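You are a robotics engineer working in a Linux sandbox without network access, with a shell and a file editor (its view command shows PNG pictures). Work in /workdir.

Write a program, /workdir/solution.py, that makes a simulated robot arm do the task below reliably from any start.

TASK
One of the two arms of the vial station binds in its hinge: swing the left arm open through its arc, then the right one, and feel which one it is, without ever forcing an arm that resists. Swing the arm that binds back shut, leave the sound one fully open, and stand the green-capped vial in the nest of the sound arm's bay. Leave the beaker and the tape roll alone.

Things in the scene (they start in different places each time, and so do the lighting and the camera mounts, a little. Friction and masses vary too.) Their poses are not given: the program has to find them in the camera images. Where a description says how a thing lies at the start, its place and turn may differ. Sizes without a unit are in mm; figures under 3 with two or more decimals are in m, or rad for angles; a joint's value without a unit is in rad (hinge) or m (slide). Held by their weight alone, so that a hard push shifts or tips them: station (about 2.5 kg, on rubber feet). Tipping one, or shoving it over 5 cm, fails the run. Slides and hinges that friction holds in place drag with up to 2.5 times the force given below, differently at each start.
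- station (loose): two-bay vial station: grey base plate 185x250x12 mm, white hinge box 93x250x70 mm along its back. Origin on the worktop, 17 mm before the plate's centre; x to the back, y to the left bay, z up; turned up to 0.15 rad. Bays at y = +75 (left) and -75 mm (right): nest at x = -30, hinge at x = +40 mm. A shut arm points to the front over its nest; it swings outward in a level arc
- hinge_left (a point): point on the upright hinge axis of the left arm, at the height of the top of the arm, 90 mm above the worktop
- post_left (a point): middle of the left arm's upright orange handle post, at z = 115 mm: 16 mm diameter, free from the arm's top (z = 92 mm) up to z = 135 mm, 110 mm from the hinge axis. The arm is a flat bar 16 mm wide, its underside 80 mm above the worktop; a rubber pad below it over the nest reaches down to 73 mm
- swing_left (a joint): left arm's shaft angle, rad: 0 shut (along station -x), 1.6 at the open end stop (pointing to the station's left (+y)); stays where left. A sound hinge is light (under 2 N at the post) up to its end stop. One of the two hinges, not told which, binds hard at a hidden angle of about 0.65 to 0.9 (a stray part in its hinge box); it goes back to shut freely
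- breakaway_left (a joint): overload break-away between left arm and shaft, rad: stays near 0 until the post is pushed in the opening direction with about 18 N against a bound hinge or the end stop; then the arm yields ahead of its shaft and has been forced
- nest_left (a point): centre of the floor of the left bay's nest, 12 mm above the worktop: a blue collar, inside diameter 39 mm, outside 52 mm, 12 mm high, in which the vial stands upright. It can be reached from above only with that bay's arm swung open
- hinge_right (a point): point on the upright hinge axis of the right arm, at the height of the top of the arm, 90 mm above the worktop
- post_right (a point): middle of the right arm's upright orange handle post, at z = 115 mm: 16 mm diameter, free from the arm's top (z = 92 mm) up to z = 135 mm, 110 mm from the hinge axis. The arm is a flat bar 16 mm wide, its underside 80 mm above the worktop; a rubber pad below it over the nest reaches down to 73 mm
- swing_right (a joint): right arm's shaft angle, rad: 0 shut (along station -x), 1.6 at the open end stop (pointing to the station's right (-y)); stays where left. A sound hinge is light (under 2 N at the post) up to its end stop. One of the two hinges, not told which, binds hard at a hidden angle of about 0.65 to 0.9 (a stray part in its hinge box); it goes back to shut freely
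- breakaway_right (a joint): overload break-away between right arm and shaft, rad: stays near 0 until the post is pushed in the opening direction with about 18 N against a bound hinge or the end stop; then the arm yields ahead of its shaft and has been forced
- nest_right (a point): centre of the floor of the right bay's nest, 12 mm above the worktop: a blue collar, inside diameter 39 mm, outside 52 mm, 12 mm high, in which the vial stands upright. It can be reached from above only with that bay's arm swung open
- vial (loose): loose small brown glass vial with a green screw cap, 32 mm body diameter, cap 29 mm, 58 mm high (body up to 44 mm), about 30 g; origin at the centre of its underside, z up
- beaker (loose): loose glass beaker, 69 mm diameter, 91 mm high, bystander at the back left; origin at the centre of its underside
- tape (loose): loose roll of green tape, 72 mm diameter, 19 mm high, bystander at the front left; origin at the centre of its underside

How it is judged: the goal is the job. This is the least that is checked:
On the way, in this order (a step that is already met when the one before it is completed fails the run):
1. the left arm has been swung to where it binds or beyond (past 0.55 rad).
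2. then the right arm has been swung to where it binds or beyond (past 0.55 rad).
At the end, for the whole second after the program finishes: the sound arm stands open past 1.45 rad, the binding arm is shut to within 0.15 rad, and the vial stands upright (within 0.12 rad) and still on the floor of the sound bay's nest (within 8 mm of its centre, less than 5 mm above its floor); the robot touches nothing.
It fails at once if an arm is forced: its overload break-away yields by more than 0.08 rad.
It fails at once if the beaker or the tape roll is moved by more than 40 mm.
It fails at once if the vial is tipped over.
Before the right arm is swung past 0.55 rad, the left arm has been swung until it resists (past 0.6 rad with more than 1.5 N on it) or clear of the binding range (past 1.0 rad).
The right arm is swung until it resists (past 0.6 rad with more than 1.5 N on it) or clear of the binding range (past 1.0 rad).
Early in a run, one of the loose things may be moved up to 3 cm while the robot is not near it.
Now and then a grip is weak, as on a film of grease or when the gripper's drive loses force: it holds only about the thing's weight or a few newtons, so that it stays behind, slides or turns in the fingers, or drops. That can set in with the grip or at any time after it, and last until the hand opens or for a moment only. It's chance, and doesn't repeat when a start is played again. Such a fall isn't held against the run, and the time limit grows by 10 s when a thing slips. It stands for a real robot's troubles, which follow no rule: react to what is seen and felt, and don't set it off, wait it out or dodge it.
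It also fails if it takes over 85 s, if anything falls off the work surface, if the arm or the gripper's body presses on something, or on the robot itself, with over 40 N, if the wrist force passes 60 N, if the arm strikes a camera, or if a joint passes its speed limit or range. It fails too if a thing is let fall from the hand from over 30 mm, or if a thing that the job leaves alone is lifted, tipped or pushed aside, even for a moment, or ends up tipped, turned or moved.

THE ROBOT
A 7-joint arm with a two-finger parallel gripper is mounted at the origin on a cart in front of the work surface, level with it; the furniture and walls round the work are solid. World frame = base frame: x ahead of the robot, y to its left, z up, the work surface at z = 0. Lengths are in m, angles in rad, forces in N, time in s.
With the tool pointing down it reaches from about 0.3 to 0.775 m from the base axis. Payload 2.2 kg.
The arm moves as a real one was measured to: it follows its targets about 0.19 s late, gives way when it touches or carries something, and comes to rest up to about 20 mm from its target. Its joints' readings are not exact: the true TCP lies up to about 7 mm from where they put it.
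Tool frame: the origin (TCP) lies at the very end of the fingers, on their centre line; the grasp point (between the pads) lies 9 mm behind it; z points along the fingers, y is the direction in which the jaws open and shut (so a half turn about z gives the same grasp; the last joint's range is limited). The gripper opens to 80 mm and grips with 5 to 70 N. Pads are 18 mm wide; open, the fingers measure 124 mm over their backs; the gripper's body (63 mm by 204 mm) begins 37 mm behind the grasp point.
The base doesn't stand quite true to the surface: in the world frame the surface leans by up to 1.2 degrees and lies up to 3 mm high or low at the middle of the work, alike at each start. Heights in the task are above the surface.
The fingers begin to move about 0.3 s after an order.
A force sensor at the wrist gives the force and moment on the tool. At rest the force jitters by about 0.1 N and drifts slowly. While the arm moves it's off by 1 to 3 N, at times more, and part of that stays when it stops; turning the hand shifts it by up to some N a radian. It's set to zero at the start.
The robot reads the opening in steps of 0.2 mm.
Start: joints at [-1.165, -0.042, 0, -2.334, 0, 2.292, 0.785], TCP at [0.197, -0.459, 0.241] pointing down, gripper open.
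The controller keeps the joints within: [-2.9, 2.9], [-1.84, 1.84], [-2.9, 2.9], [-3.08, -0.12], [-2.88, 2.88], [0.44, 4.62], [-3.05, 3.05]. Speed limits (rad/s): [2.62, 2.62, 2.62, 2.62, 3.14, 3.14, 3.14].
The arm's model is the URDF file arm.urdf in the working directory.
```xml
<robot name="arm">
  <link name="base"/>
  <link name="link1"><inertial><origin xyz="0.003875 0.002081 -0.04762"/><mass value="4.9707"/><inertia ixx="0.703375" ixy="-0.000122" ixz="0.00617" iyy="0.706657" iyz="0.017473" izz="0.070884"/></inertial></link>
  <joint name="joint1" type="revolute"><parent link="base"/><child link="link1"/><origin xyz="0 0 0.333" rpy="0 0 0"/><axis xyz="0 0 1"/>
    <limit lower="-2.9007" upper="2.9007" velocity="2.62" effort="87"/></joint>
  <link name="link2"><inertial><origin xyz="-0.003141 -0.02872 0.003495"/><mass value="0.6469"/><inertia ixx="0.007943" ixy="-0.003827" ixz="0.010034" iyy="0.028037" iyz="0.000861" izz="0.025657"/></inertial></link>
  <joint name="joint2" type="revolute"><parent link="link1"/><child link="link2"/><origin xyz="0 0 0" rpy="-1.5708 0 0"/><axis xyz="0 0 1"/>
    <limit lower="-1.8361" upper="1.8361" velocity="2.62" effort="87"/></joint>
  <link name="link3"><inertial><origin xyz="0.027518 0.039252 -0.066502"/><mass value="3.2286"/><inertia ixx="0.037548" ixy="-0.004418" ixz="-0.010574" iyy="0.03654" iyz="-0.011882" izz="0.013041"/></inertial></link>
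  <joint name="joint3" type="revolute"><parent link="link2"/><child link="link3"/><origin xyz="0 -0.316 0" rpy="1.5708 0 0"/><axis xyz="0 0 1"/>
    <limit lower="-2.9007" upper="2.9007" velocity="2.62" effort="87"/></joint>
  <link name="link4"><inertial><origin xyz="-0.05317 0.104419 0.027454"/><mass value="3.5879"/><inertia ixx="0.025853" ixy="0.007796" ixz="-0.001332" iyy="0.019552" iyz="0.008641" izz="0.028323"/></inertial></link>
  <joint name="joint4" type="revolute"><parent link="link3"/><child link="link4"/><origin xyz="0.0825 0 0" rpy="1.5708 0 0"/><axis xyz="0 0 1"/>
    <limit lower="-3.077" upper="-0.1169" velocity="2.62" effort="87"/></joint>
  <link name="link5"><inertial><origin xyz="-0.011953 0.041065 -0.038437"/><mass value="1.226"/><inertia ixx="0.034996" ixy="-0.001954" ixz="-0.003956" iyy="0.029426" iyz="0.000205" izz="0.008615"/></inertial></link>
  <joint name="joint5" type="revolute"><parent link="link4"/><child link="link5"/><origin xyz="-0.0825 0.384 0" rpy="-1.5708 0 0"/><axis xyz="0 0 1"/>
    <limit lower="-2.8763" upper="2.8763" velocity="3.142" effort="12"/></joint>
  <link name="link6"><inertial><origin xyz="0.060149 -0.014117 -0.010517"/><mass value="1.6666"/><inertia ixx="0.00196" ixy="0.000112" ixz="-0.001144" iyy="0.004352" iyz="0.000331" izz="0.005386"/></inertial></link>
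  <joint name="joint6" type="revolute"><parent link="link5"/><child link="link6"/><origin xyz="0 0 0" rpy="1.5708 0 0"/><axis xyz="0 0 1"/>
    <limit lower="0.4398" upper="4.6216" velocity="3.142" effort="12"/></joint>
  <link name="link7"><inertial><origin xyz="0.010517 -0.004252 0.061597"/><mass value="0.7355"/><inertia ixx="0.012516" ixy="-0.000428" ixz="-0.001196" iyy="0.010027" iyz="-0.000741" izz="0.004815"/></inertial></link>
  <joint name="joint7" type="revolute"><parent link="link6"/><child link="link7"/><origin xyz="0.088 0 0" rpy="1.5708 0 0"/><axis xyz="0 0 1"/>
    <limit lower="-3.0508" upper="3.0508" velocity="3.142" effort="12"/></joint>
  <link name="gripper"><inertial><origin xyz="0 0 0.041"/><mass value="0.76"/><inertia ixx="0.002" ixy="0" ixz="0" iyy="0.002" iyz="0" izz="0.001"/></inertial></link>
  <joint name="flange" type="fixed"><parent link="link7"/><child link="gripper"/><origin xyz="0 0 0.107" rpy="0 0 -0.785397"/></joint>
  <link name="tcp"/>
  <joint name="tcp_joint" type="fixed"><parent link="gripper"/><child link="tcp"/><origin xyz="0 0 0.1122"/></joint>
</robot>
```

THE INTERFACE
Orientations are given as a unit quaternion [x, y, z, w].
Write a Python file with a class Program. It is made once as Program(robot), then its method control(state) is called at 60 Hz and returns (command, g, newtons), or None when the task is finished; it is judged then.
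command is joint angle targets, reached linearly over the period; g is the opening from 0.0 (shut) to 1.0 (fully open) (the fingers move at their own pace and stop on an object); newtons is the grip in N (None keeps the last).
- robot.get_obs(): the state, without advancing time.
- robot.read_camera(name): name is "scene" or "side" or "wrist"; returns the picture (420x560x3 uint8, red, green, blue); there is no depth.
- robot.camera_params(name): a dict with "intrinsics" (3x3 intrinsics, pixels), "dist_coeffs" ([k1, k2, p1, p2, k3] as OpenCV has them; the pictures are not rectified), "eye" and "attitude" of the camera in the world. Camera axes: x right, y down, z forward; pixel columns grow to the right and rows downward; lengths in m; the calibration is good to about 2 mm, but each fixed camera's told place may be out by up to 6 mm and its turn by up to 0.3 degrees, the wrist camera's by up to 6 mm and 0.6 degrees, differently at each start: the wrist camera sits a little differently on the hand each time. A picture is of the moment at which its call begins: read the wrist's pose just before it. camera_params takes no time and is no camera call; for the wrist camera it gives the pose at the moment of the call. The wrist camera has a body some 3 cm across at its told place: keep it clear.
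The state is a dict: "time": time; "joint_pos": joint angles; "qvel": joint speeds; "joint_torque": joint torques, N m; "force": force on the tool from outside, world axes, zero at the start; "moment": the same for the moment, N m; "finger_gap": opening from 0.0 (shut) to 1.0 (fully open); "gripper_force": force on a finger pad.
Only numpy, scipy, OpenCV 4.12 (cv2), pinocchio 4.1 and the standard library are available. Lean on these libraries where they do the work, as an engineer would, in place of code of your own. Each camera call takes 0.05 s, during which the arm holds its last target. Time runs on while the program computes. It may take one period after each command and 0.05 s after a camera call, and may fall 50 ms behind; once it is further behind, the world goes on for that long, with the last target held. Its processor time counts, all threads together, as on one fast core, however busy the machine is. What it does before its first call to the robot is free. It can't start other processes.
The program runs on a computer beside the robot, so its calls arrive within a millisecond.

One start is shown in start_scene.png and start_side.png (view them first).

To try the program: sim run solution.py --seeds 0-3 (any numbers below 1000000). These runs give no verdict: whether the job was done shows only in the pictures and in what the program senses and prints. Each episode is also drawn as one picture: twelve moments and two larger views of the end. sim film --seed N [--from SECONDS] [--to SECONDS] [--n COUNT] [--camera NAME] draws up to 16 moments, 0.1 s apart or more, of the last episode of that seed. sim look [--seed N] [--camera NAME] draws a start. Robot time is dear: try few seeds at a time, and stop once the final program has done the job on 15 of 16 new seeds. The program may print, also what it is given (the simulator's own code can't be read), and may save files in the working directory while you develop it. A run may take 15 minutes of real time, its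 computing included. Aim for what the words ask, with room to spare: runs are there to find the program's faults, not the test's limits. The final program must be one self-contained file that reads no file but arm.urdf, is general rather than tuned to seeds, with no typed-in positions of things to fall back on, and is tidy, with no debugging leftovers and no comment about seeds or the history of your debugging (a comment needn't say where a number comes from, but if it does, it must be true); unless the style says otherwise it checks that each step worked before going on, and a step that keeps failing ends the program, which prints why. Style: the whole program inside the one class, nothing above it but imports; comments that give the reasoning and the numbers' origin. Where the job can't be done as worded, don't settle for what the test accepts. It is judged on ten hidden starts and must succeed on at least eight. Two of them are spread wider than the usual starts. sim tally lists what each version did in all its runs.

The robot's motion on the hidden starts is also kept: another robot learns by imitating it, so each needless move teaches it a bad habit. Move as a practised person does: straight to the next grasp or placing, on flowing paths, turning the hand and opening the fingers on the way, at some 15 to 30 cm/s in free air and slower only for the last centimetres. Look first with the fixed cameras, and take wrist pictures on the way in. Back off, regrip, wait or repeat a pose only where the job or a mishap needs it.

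View /workdir/start_scene.png

View /workdir/start_side.png

```bash
cd /workdir; ls -la; sim --help; sim run --help; sim look --help; sim film --help; nproc; python3 -V
```

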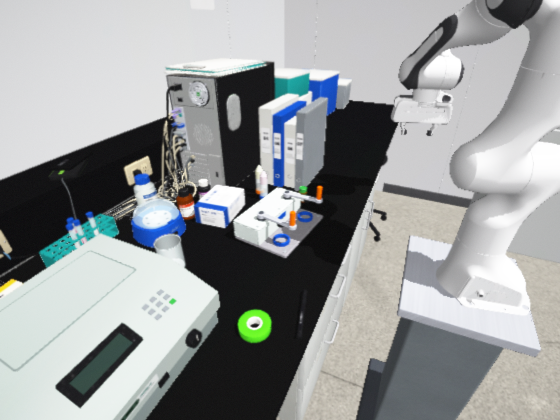

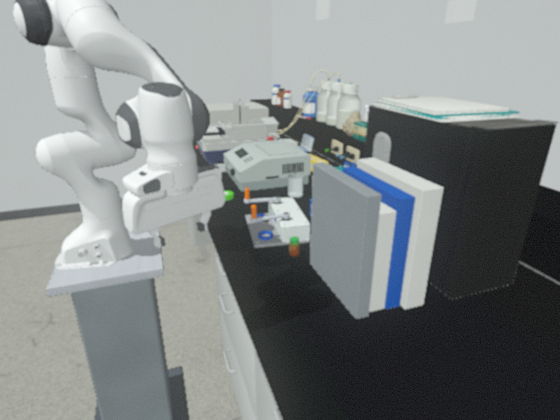

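```text
total 688
drwxr-xr-x  3 agent agent   4096 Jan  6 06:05 .
drwxr-xr-x 23 root  root    4096 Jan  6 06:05 ..
-rw-r--r--  1 agent agent   3568 Jan  1  1970 arm.urdf
drwxr-xr-x  2 agent agent   4096 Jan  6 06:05 pics
-rw-r--r--  1 agent agent 321111 Jan  1  1970 start_scene.png
-rw-r--r--  1 agent agent 361622 Jan  1  1970 start_side.png
usage: sim [-h] {run,look,film,tally} ...

positional arguments:
  {run,look,film,tally}

options:
  -h, --help            show this help message and exit
usage: sim run [-h] [--seeds SEEDS] [--film] program

positional arguments:
  program

options:
  -h, --help     show this help message and exit
  --seeds SEEDS
  --film
usage: sim look [-h] [--seed SEED] [--camera CAMERA]

options:
  -h, --help       show this help message and exit
  --seed SEED
  --camera CAMERA
usage: sim film [-h] [--seed SEED] [--from START] [--to STOP] [--n N]
                [--camera CAMERA]

options:
  -h, --help       show this help message and exit
  --seed SEED
  --from START
  --to STOP
  --n N
  --camera CAMERA
4
Python 3.13.15
```

```bash
cd /workdir; for s in 0 1 2; do sim look --seed $s; done; sim look --seed 0 --camera wrist; ls pics; sim tally
mkdir -p dev; cat > dev/probe.py <<'E'
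import numpy as np, cv2, pickle, time
class Program:
    def __init__(s, robot):
        s.r=robot
        o=robot.get_obs(); print(o)
        d={'obs':o}
        for n in ('scene','side','wrist'):
            p=robot.camera_params(n); im=robot.read_camera(n); d[n]=(p,im); print(n,p)
        pickle.dump(d,open('/workdir/dev/start_%d.pkl'%int(time.time()*1000),'wb'))
    def control(s,st): return None
E
sim run dev/probe.py --seeds 0-1; ls dev pics
```

```text
picture: /workdir/pics/look_1.png
picture: /workdir/pics/look_2.png
picture: /workdir/pics/look_3.png
picture: /workdir/pics/look_4.png
look_1.png
look_2.png
look_3.png
look_4.png
no runs yet
seed 0: ran (1.45 s)
  peaks (forces smoothed over 0.04 s; joint_speed as a share of its limit): {'wrist_N': 0.05, 'joint_speed': 0.0}
  printed:
    {'time': 0.0, 'joint_pos': array([-1.16510665e+00, -3.62435095e-02,  1.12660571e-04, -2.33371686e+00,
           -3.80022656e-06,  2.29236248e+00,  7.85412317e-01]), 'qvel': array([-0.00138373, -0.00046766, -0.00127031,  0.00051002,  0.00067352,
            0.00292657,  0.00049141]), 'joint_torque': array([  0.19309228, -27.69310781,   0.17186179,  21.09005155,
             0.4631208 ,   2.38796386,  -0.03750442]), 'force': array([0., 0., 0.]), 'moment': array([-0.00341967, -0.00221197, -0.00514372]), 'gripper_force': 0.0, 'finger_gap': 1.000086956521739}
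    scene {'intrinsics': array([[307.72842763,   0.        , 278.9762363 ],
           [  0.        , 307.72842763, 206.48428847],
           [  0.        ,   0.        ,   1.        ]]), 'dist_coeffs': array([-0.05183591,  0.        ,  0.        ,  0.        ,  0.        ]), 'eye': array([0.18897566, 0.72639521, 0.55595438]), 'attitude': array([-0.1803571 ,  0.84475357, -0.49092899,  0.11336425])}
    side {'intrinsics': array([[369.14535445,   0.        , 280.76793458],
           [  0.        , 369.14535445, 204.67917677],
           [  0.        ,   0.        ,   1.        ]]), 'dist_coeffs': array([0.01882569, 0.        , 0.        , 0.        , 0.        ]), 'eye': array([ 0.13943529, -1.1608368 ,  0.57926575]), 'attitude': array([ 0.81339875, -0.1525597 ,  0.09074183, -0.55396203])}
    wrist {'intrinsics': array([[313.15117927,   0.        , 279.61926185],
           [  0.        , 313.15117927, 206.74584807],
           [  0.        ,   0.        ,   1.        ]]), 'dist_coeffs': array([-0.05069653,  0.        ,  0.        ,  0.        ,  0.        ]), 'eye': array([ 0.2234794 , -0.53763913,  0.33160428]), 'attitude': array([-0.19713853,  0.96090321,  0.19047274, -0.0390071 ])}
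seed 1: ran (1.45 s)
  peaks (forces smoothed over 0.04 s; joint_speed as a share of its limit): {'wrist_N': 0.05, 'joint_speed': 0.0}
  printed:
    {'time': 0.0, 'joint_pos': array([-1.16509867e+00, -3.62361982e-02,  1.01534776e-04, -2.33372480e+00,
           -1.54658714e-06,  2.29238358e+00,  7.85396549e-01]), 'qvel': array([-1.18061871e-03,  4.81721233e-05,  1.37967932e-03,  1.71162119e-03,
            8.47872232e-04,  1.87226453e-03,  8.89345331e-04]), 'joint_torque': array([  0.19432864, -27.68390814,   0.17628441,  21.10100274,
             0.47131576,   2.39149718,  -0.03764846]), 'force': array([0., 0., 0.]), 'moment': array([ 0.00507588, -0.01161337,  0.00343593]), 'gripper_force': 0.0, 'finger_gap': 1.000086956521739}
    scene {'intrinsics': array([[307.72842763,   0.        , 278.9762363 ],
           [  0.        , 307.72842763, 206.48428847],
           [  0.        ,   0.        ,   1.        ]]), 'dist_coeffs': array([-0.05183591,  0.        ,  0.        ,  0.        ,  0.        ]), 'eye': array([0.20515523, 0.74480645, 0.55837905]), 'attitude': array([-0.20519675,  0.84106447, -0.4866976 ,  0.11674888])}
    side {'intrinsics': array([[369.14535445,   0.        , 280.76793458],
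           [  0.        , 369.14535445, 204.67917677],
           [  0.        ,   0.        ,   1.        ]]), 'dist_coeffs': array([0.01882569, 0.        , 0.        , 0.        , 0.        ]), 'eye': array([ 0.15709457, -1.1556053 ,  0.60235674]), 'attitude': array([ 0.82432636, -0.14538854,  0.089347  , -0.53978268])}
    wrist {'intrinsics': array([[313.15117927,   0.        , 279.61926185],
           [  0.        , 313.15117927, 206.74584807],
           [  0.        ,   0.        ,   1.        ]]), 'dist_coeffs': array([-0.05069653,  0.        ,  0.        ,  0.        ,  0.        ]), 'eye': array([ 0.22347353, -0.53764138,  0.33160714]), 'attitude': array([-0.19713853,  0.96090321,  0.19047274, -0.0390071 ])}
2 run
dev:
probe.py
start_1799215591471.pkl
start_1799215592098.pkl

pics:
look_1.png
look_2.png
look_3.png
look_4.png
```

View /workdir/pics/look_1.png

View /workdir/pics/look_4.png

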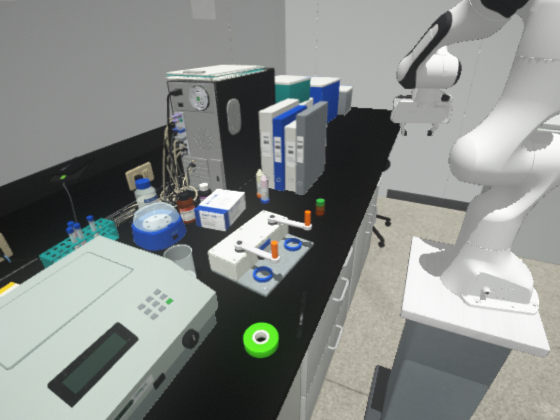

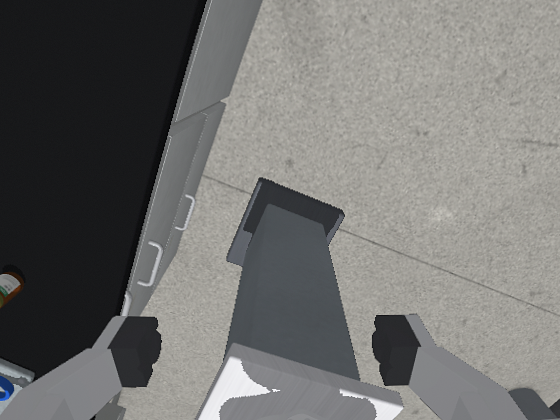

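```bash
cd /workdir; rm dev/*.pkl; sed -i 's/; print(o)//; s/; print(n,p)//' dev/probe.py; sim run dev/probe.py --seeds 0-11 | grep -c ran
cat > dev/mont.py <<'E'
import pickle,glob,cv2,numpy as np
fs=sorted(glob.glob('dev/start_*.pkl'))
D=[pickle.load(open(f,'rb')) for f in fs]
def m(n,x0,y0,w,h,s,out):
    T=[cv2.resize(d[n][1][y0:y0+h,x0:x0+w,::-1],None,fx=s,fy=s,interpolation=cv2.INTER_CUBIC) for d in D]
    cv2.imwrite(out,np.vstack([np.hstack(T[i:i+4]) for i in range(0,12,4)]))
m('scene',190,160,160,140,3,'dev/a.png'); m('side',205,155,140,120,3.4,'dev/b.png'); m('wrist',0,260,560,160,.9,'dev/c.png')
from scipy.spatial.transform import Rotation as R
for d in D: print(d['scene'][0]['eye'],d['side'][0]['eye'],d['wrist'][0]['eye'],d['wrist'][0]['intrinsics'][0])
E
python3 dev/mont.py
```

View /workdir/dev/a.png

View /workdir/dev/b.png

View /workdir/dev/c.png

```text
12
[0.18897566 0.72639521 0.55595438] [ 0.13943529 -1.1608368   0.57926575] [ 0.2234794  -0.53763913  0.33160428] [313.15117927   0.         279.61926185]
[0.20515523 0.74480645 0.55837905] [ 0.15709457 -1.1556053   0.60235674] [ 0.22347353 -0.53764138  0.33160714] [313.15117927   0.         279.61926185]
[0.1843393  0.72618439 0.56456466] [ 0.16215736 -1.16070868  0.59747959] [ 0.22346058 -0.53764674  0.33161361] [313.15117927   0.         279.61926185]
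[0.19390621 0.73790392 0.56867563] [ 0.13909916 -1.16319912  0.59427839] [ 0.22347283 -0.53763965  0.33160589] [313.15117927   0.         279.61926185]
[0.19588211 0.75406652 0.55691165] [ 0.16800356 -1.16594527  0.58830703] [ 0.22346394 -0.53764492  0.33161162] [313.15117927   0.         279.61926185]
[0.20043227 0.74883173 0.58000925] [ 0.1461136  -1.15432895  0.60294215] [ 0.22347586 -0.53764147  0.3316068 ] [313.15117927   0.         279.61926185]
[0.20678564 0.7545288  0.58095432] [ 0.14236376 -1.16564608  0.60352683] [ 0.22347373 -0.53764024  0.3316062 ] [313.15117927   0.         279.61926185]
[0.1750351  0.73303192 0.55288547] [ 0.14121621 -1.17991112  0.57371453] [ 0.22347118 -0.53764017  0.3316066 ] [313.15117927   0.         279.61926185]
[0.17417062 0.74606485 0.57595545] [ 0.16799039 -1.15256079  0.59608324] [ 0.2234586  -0.53764483  0.33161244] [313.15117927   0.         279.61926185]
[0.18551438 0.75857556 0.55620574] [ 0.15823373 -1.18049928  0.58632878] [ 0.22347094 -0.53765248  0.33161634] [313.15117927   0.         279.61926185]
[0.17580724 0.74753768 0.5546578 ] [ 0.15404321 -1.14058881  0.57885567] [ 0.22347679 -0.53764269  0.33160759] [313.15117927   0.         279.61926185]
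[0.17634821 0.75034941 0.57666794] [ 0.14471659 -1.16347487  0.58432201] [ 0.22345994 -0.53764703  0.33161395] [313.15117927   0.         279.61926185]
```

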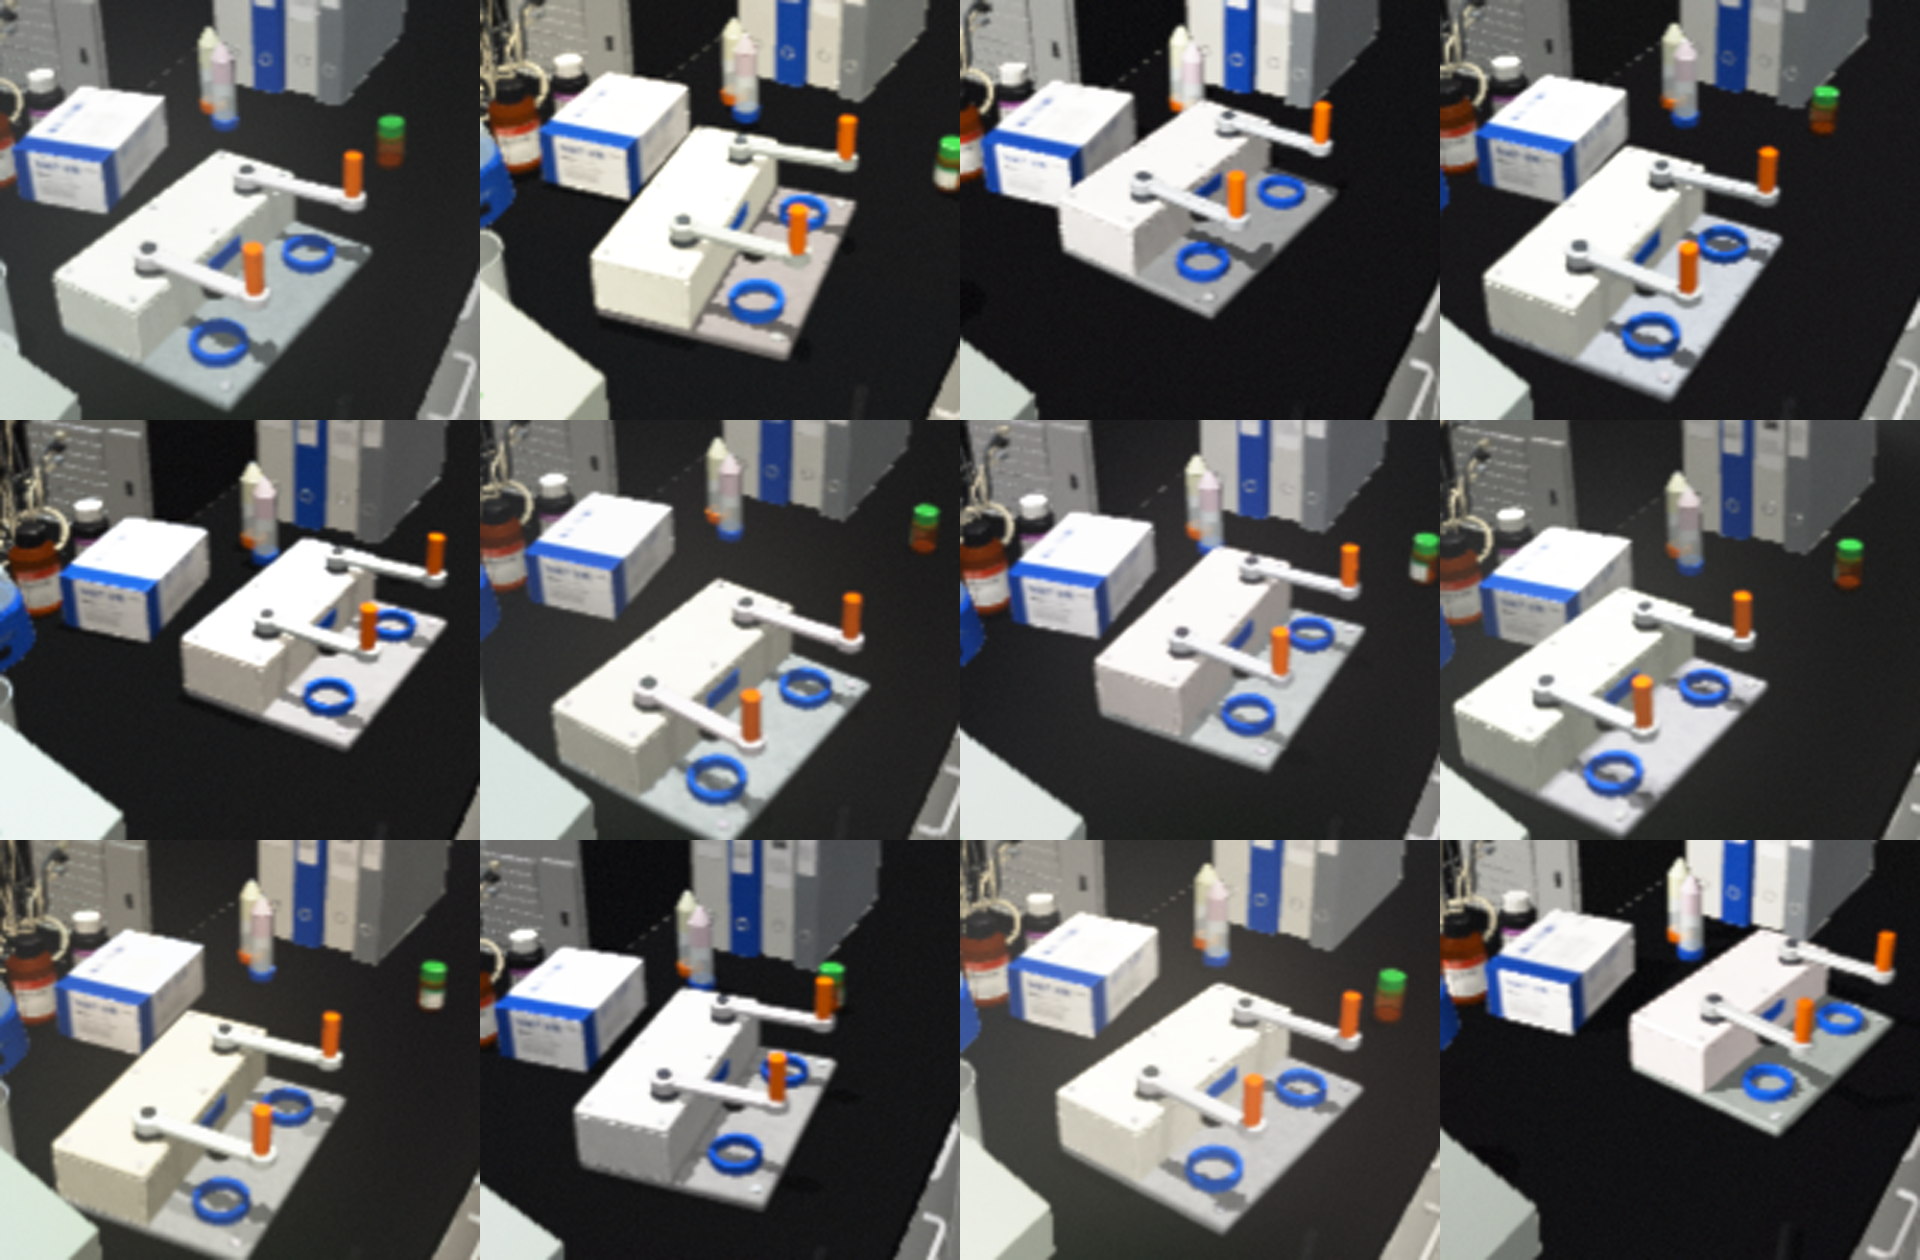

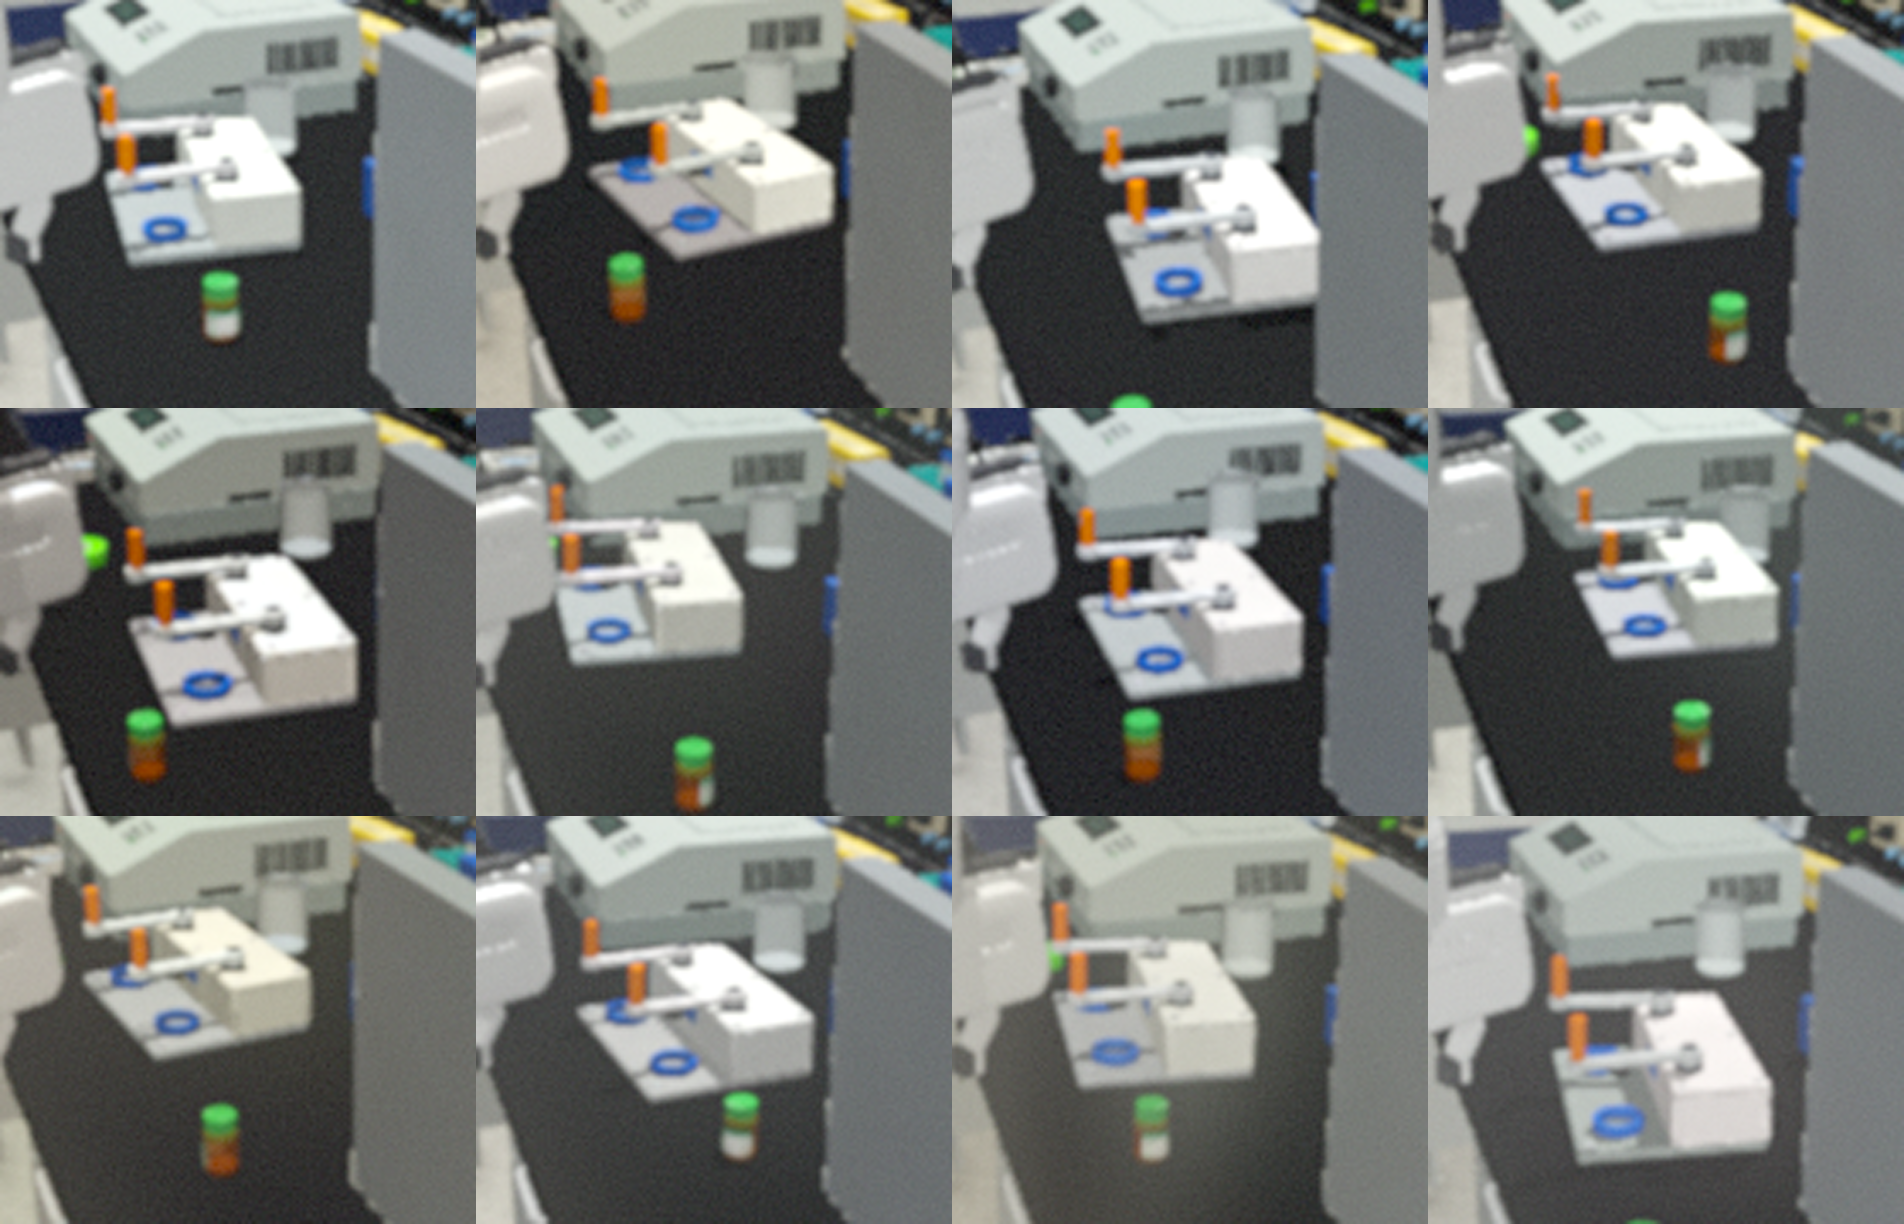

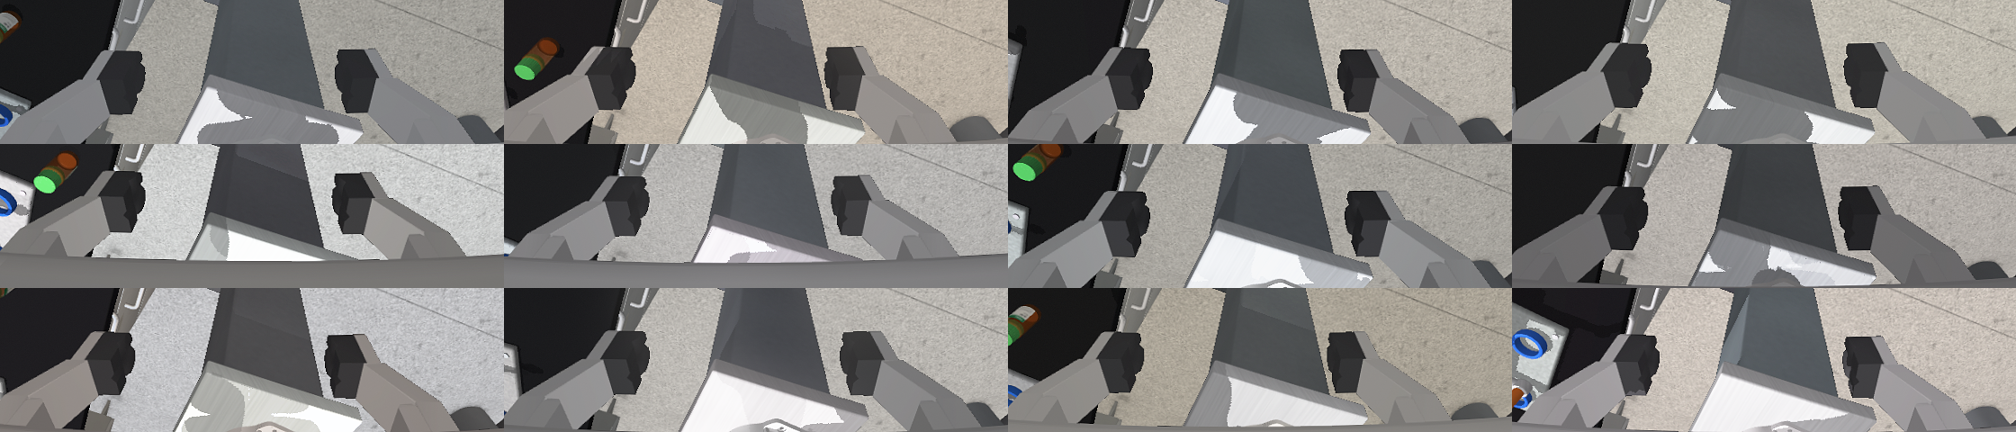

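```bash
cd /workdir; cat > dev/g.py <<'E'
import pickle,glob,cv2,numpy as np, pinocchio as pin
from scipy.spatial.transform import Rotation as R
np.set_printoptions(precision=4,suppress=True,linewidth=160)
D=[pickle.load(open(f,'rb')) for f in sorted(glob.glob('dev/start_*.pkl'))]
m=pin.buildModelFromUrdf('arm.urdf'); da=m.createData(); fid=m.getFrameId('tcp')
def fk(q):
    pin.framesForwardKinematics(m,da,q); return da.oMf[fid].homogeneous.copy()
def T(p):
    M=np.eye(4); M[:3,:3]=R.from_quat(p['attitude']).as_matrix(); M[:3,3]=p['eye']; return M
def ray(p,uv):
    n=cv2.undistortPoints(np.array(uv,float).reshape(-1,1,2),p['intrinsics'],p['dist_coeffs']).reshape(-1,2)
    return R.from_quat(p['attitude']).apply(np.c_[n,np.ones(len(n))])
def plane(p,uv,z):
    r=ray(p,uv); return p['eye']+r*((z-p['eye'][2])/r[:,2:])
if __name__=='__main__':
  for d in D[:2]:
    F=fk(d['obs']['joint_pos']); print(F); print(np.linalg.inv(F)@T(d['wrist'][0]))
  cv2.imwrite('dev/a.png',np.vstack([np.hstack([cv2.resize(d['wrist'][1][290:400,x:x+110,::-1],None,fx=6,fy=6,interpolation=0) for x in (80,345)]) for d in (D[1],D[7])]))
  for d in D:
    for n in ('scene','side'):
        p,im=d[n]; h=cv2.cvtColor(im,cv2.COLOR_RGB2HSV)
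        for nm,lo,hi,z in (('or',(5,150,110),(22,255,255),.113),('gr',(50,90,70),(80,255,255),.052)):
            k,l,st,c=cv2.connectedComponentsWithStats(cv2.inRange(h,lo,hi))
            o=[]
            for i in range(1,k):
                P=plane(p,c[i],z)[0]
                if st[i,4]>12 and .25<P[0]<.75 and abs(P[1])<.5: o.append((P[:2].round(3).tolist(),int(st[i,4]),np.median(h[l==i],0).astype(int).tolist()))
            print(n,nm,o)
    print()
  p=D[0]['side'][0]
  print('binder',plane(p,[(358,319),(311,262),(424,302)],0)); 
  p=D[0]['scene'][0]; print('binder',plane(p,[(301,194),(326,160),(263,183)],0))
E
python3 dev/g.py
```

View /workdir/dev/a.png

```text
[[ 0.3947 -0.9188 -0.002   0.1973]
 [-0.9188 -0.3947  0.0047 -0.4591]
 [-0.0051 -0.     -1.      0.2387]
 [ 0.      0.      0.      1.    ]]
[[-0.0011 -0.9263 -0.3767  0.082 ]
 [ 1.     -0.001  -0.0005  0.0069]
 [ 0.0001 -0.3767  0.9263 -0.0934]
 [ 0.      0.      0.      1.    ]]
[[ 0.3947 -0.9188 -0.002   0.1973]
 [-0.9188 -0.3948  0.0047 -0.4591]
 [-0.0051 -0.     -1.      0.2387]
 [ 0.      0.      0.      1.    ]]
[[-0.0011 -0.9263 -0.3767  0.082 ]
 [ 1.     -0.001  -0.0006  0.0069]
 [ 0.0001 -0.3767  0.9263 -0.0934]
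 [ 0.      0.      0.      1.    ]]
scene or [([0.424, 0.041], 91, [12, 219, 196]), ([0.447, 0.205], 91, [11, 203, 202])]
scene gr [([0.452, -0.168], 63, [63, 156, 121]), ([0.614, 0.395], 25, [63, 140, 182]), ([0.384, 0.4], 887, [52, 210, 240])]
side or [([0.447, 0.199], 34, [15, 226, 202]), ([0.427, 0.041], 53, [17, 255, 197])]
side gr [([0.458, -0.168], 90, [65, 138, 155])]

scene or [([0.619, -0.012], 14, [12, 218, 182]), ([0.479, 0.003], 88, [13, 255, 213]), ([0.455, 0.168], 92, [13, 249, 219])]
scene gr [([0.403, -0.129], 69, [61, 160, 148]), ([0.615, 0.399], 22, [61, 133, 216]), ([0.38, 0.443], 318, [52, 215, 184])]
side or [([0.455, 0.145], 42, [16, 235, 200]), ([0.478, -0.007], 51, [15, 255, 204]), ([0.363, -0.315], 73, [14, 203, 136])]
side gr [([0.405, -0.143], 85, [62, 142, 157])]

scene or [([0.463, -0.05], 73, [13, 255, 236]), ([0.339, -0.134], 26, [11, 231, 119]), ([0.481, 0.108], 84, [14, 255, 239])]
scene gr [([0.375, -0.317], 50, [63, 169, 158]), ([0.609, 0.408], 23, [63, 154, 179]), ([0.385, 0.473], 1053, [51, 218, 240])]
side or [([0.488, 0.101], 39, [16, 221, 211]), ([0.473, -0.042], 68, [17, 255, 209])]
side gr [([0.383, -0.325], 120, [65, 149, 167])]

scene or [([0.475, 0.043], 86, [12, 249, 175]), ([0.469, 0.212], 86, [12, 248, 179])]
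scene gr [([0.522, -0.247], 49, [63, 163, 132]), ([0.616, 0.4], 21, [63, 153, 200]), ([0.416, 0.372], 519, [52, 210, 232])]
side or [([0.467, 0.186], 19, [14, 207, 191]), ([0.473, 0.036], 56, [15, 245, 183]), ([0.444, -0.411], 17, [13, 228, 133])]
side gr [([0.444, 0.199], 31, [52, 148, 163]), ([0.52, -0.245], 88, [64, 141, 154])]

scene or [([0.438, -0.091], 60, [12, 252, 153]), ([0.728, 0.19], 13, [10, 209, 125]), ([0.446, 0.078], 67, [12, 240, 156])]
scene gr [([0.385, -0.205], 57, [62, 158, 138]), ([0.622, 0.395], 21, [65, 153, 218]), ([0.403, 0.419], 280, [52, 215, 142])]
side or [([0.439, 0.1], 52, [14, 255, 168]), ([0.431, -0.056], 58, [15, 255, 168]), ([0.339, -0.364], 43, [13, 255, 126])]
side gr [([0.425, 0.259], 35, [51, 175, 136]), ([0.377, -0.185], 87, [62, 146, 153])]

scene or [([0.423, 0.077], 84, [11, 219, 162]), ([0.442, 0.245], 85, [10, 200, 169])]
scene gr [([0.45, -0.264], 48, [62, 157, 126]), ([0.613, 0.397], 22, [64, 144, 193]), ([0.407, 0.423], 343, [52, 217, 165]), ([0.416, 0.415], 53, [50, 156, 250])]
side or [([0.44, 0.247], 30, [13, 173, 179]), ([0.419, 0.081], 38, [13, 185, 182]), ([0.39, -0.416], 30, [13, 210, 131])]
side gr [([0.446, -0.256], 96, [63, 143, 153])]

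scene or [([0.631, -0.028], 13, [10, 178, 182]), ([0.454, -0.036], 76, [12, 223, 200]), ([0.46, 0.136], 73, [11, 210, 211])]
scene gr [([0.419, -0.224], 57, [63, 153, 130]), ([0.619, 0.397], 18, [64, 146, 197]), ([0.401, 0.405], 698, [51, 213, 248])]
side or [([0.458, 0.142], 40, [16, 236, 202]), ([0.454, -0.009], 67, [16, 255, 200]), ([0.371, -0.371], 69, [14, 216, 130])]
side gr [([0.418, -0.207], 92, [66, 153, 151])]

scene or [([0.421, -0.039], 14, [10, 223, 115]), ([0.488, 0.063], 85, [11, 211, 160]), ([0.5, 0.223], 82, [11, 189, 166])]
scene gr [([0.481, -0.227], 51, [63, 159, 131]), ([0.614, 0.4], 23, [63, 139, 212]), ([0.371, 0.413], 336, [53, 210, 143])]
side or [([0.5, 0.218], 17, [14, 191, 180]), ([0.488, 0.06], 39, [14, 197, 174]), ([0.418, -0.403], 29, [13, 217, 133])]
side gr [([0.485, -0.222], 83, [65, 137, 159])]

scene or [([0.476, 0.059], 83, [11, 228, 194]), ([0.459, 0.222], 80, [11, 217, 205])]
scene gr [([0.469, -0.226], 52, [61, 156, 118]), ([0.624, 0.396], 19, [63, 142, 196]), ([0.378, 0.372], 300, [52, 212, 165])]
side or [([0.456, 0.21], 37, [14, 181, 197]), ([0.47, 0.051], 37, [14, 192, 198]), ([0.413, -0.386], 54, [12, 196, 128])]
side gr [([0.466, -0.222], 85, [60, 136, 155])]

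scene or [([0.455, -0.019], 79, [12, 253, 163]), ([0.442, 0.133], 73, [12, 241, 166])]
scene gr [([0.507, -0.195], 44, [63, 161, 137]), ([0.614, 0.396], 21, [63, 156, 191]), ([0.37, 0.435], 400, [53, 215, 152]), ([0.378, 0.431], 54, [50, 184, 251])]
side or [([0.439, 0.132], 29, [13, 179, 186]), ([0.454, -0.012], 42, [13, 182, 187])]
side gr [([0.508, -0.193], 74, [63, 125, 161])]

scene or [([0.419, 0.033], 95, [11, 213, 207]), ([0.391, 0.007], 43, [10, 185, 122]), ([0.435, 0.201], 88, [11, 193, 217])]
scene gr [([0.44, -0.161], 63, [61, 149, 141]), ([0.621, 0.397], 19, [61, 126, 215]), ([0.414, 0.421], 386, [52, 211, 187])]
side or [([0.435, 0.214], 31, [13, 170, 205]), ([0.419, 0.05], 40, [13, 174, 208])]
side gr [([0.437, 0.246], 16, [52, 119, 175]), ([0.44, -0.153], 50, [60, 100, 163])]

scene or [([0.405, -0.115], 72, [13, 255, 216]), ([0.427, 0.058], 76, [13, 252, 228])]
scene gr [([0.388, -0.373], 46, [63, 165, 155]), ([0.611, 0.397], 20, [62, 147, 159]), ([0.364, 0.442], 911, [51, 219, 231])]
side or [([0.432, 0.074], 32, [13, 169, 204]), ([0.411, -0.085], 45, [13, 171, 208])]
side gr [([0.393, -0.356], 114, [64, 128, 163])]

binder [[ 0.5482 -0.5512  0.    ]
 [ 0.5555 -0.2709  0.    ]
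 [ 0.7355 -0.5559  0.    ]]
binder [[ 0.5669 -0.2893  0.    ]
 [ 0.5854 -0.6851  0.    ]
 [ 0.7522 -0.3219  0.    ]]
```

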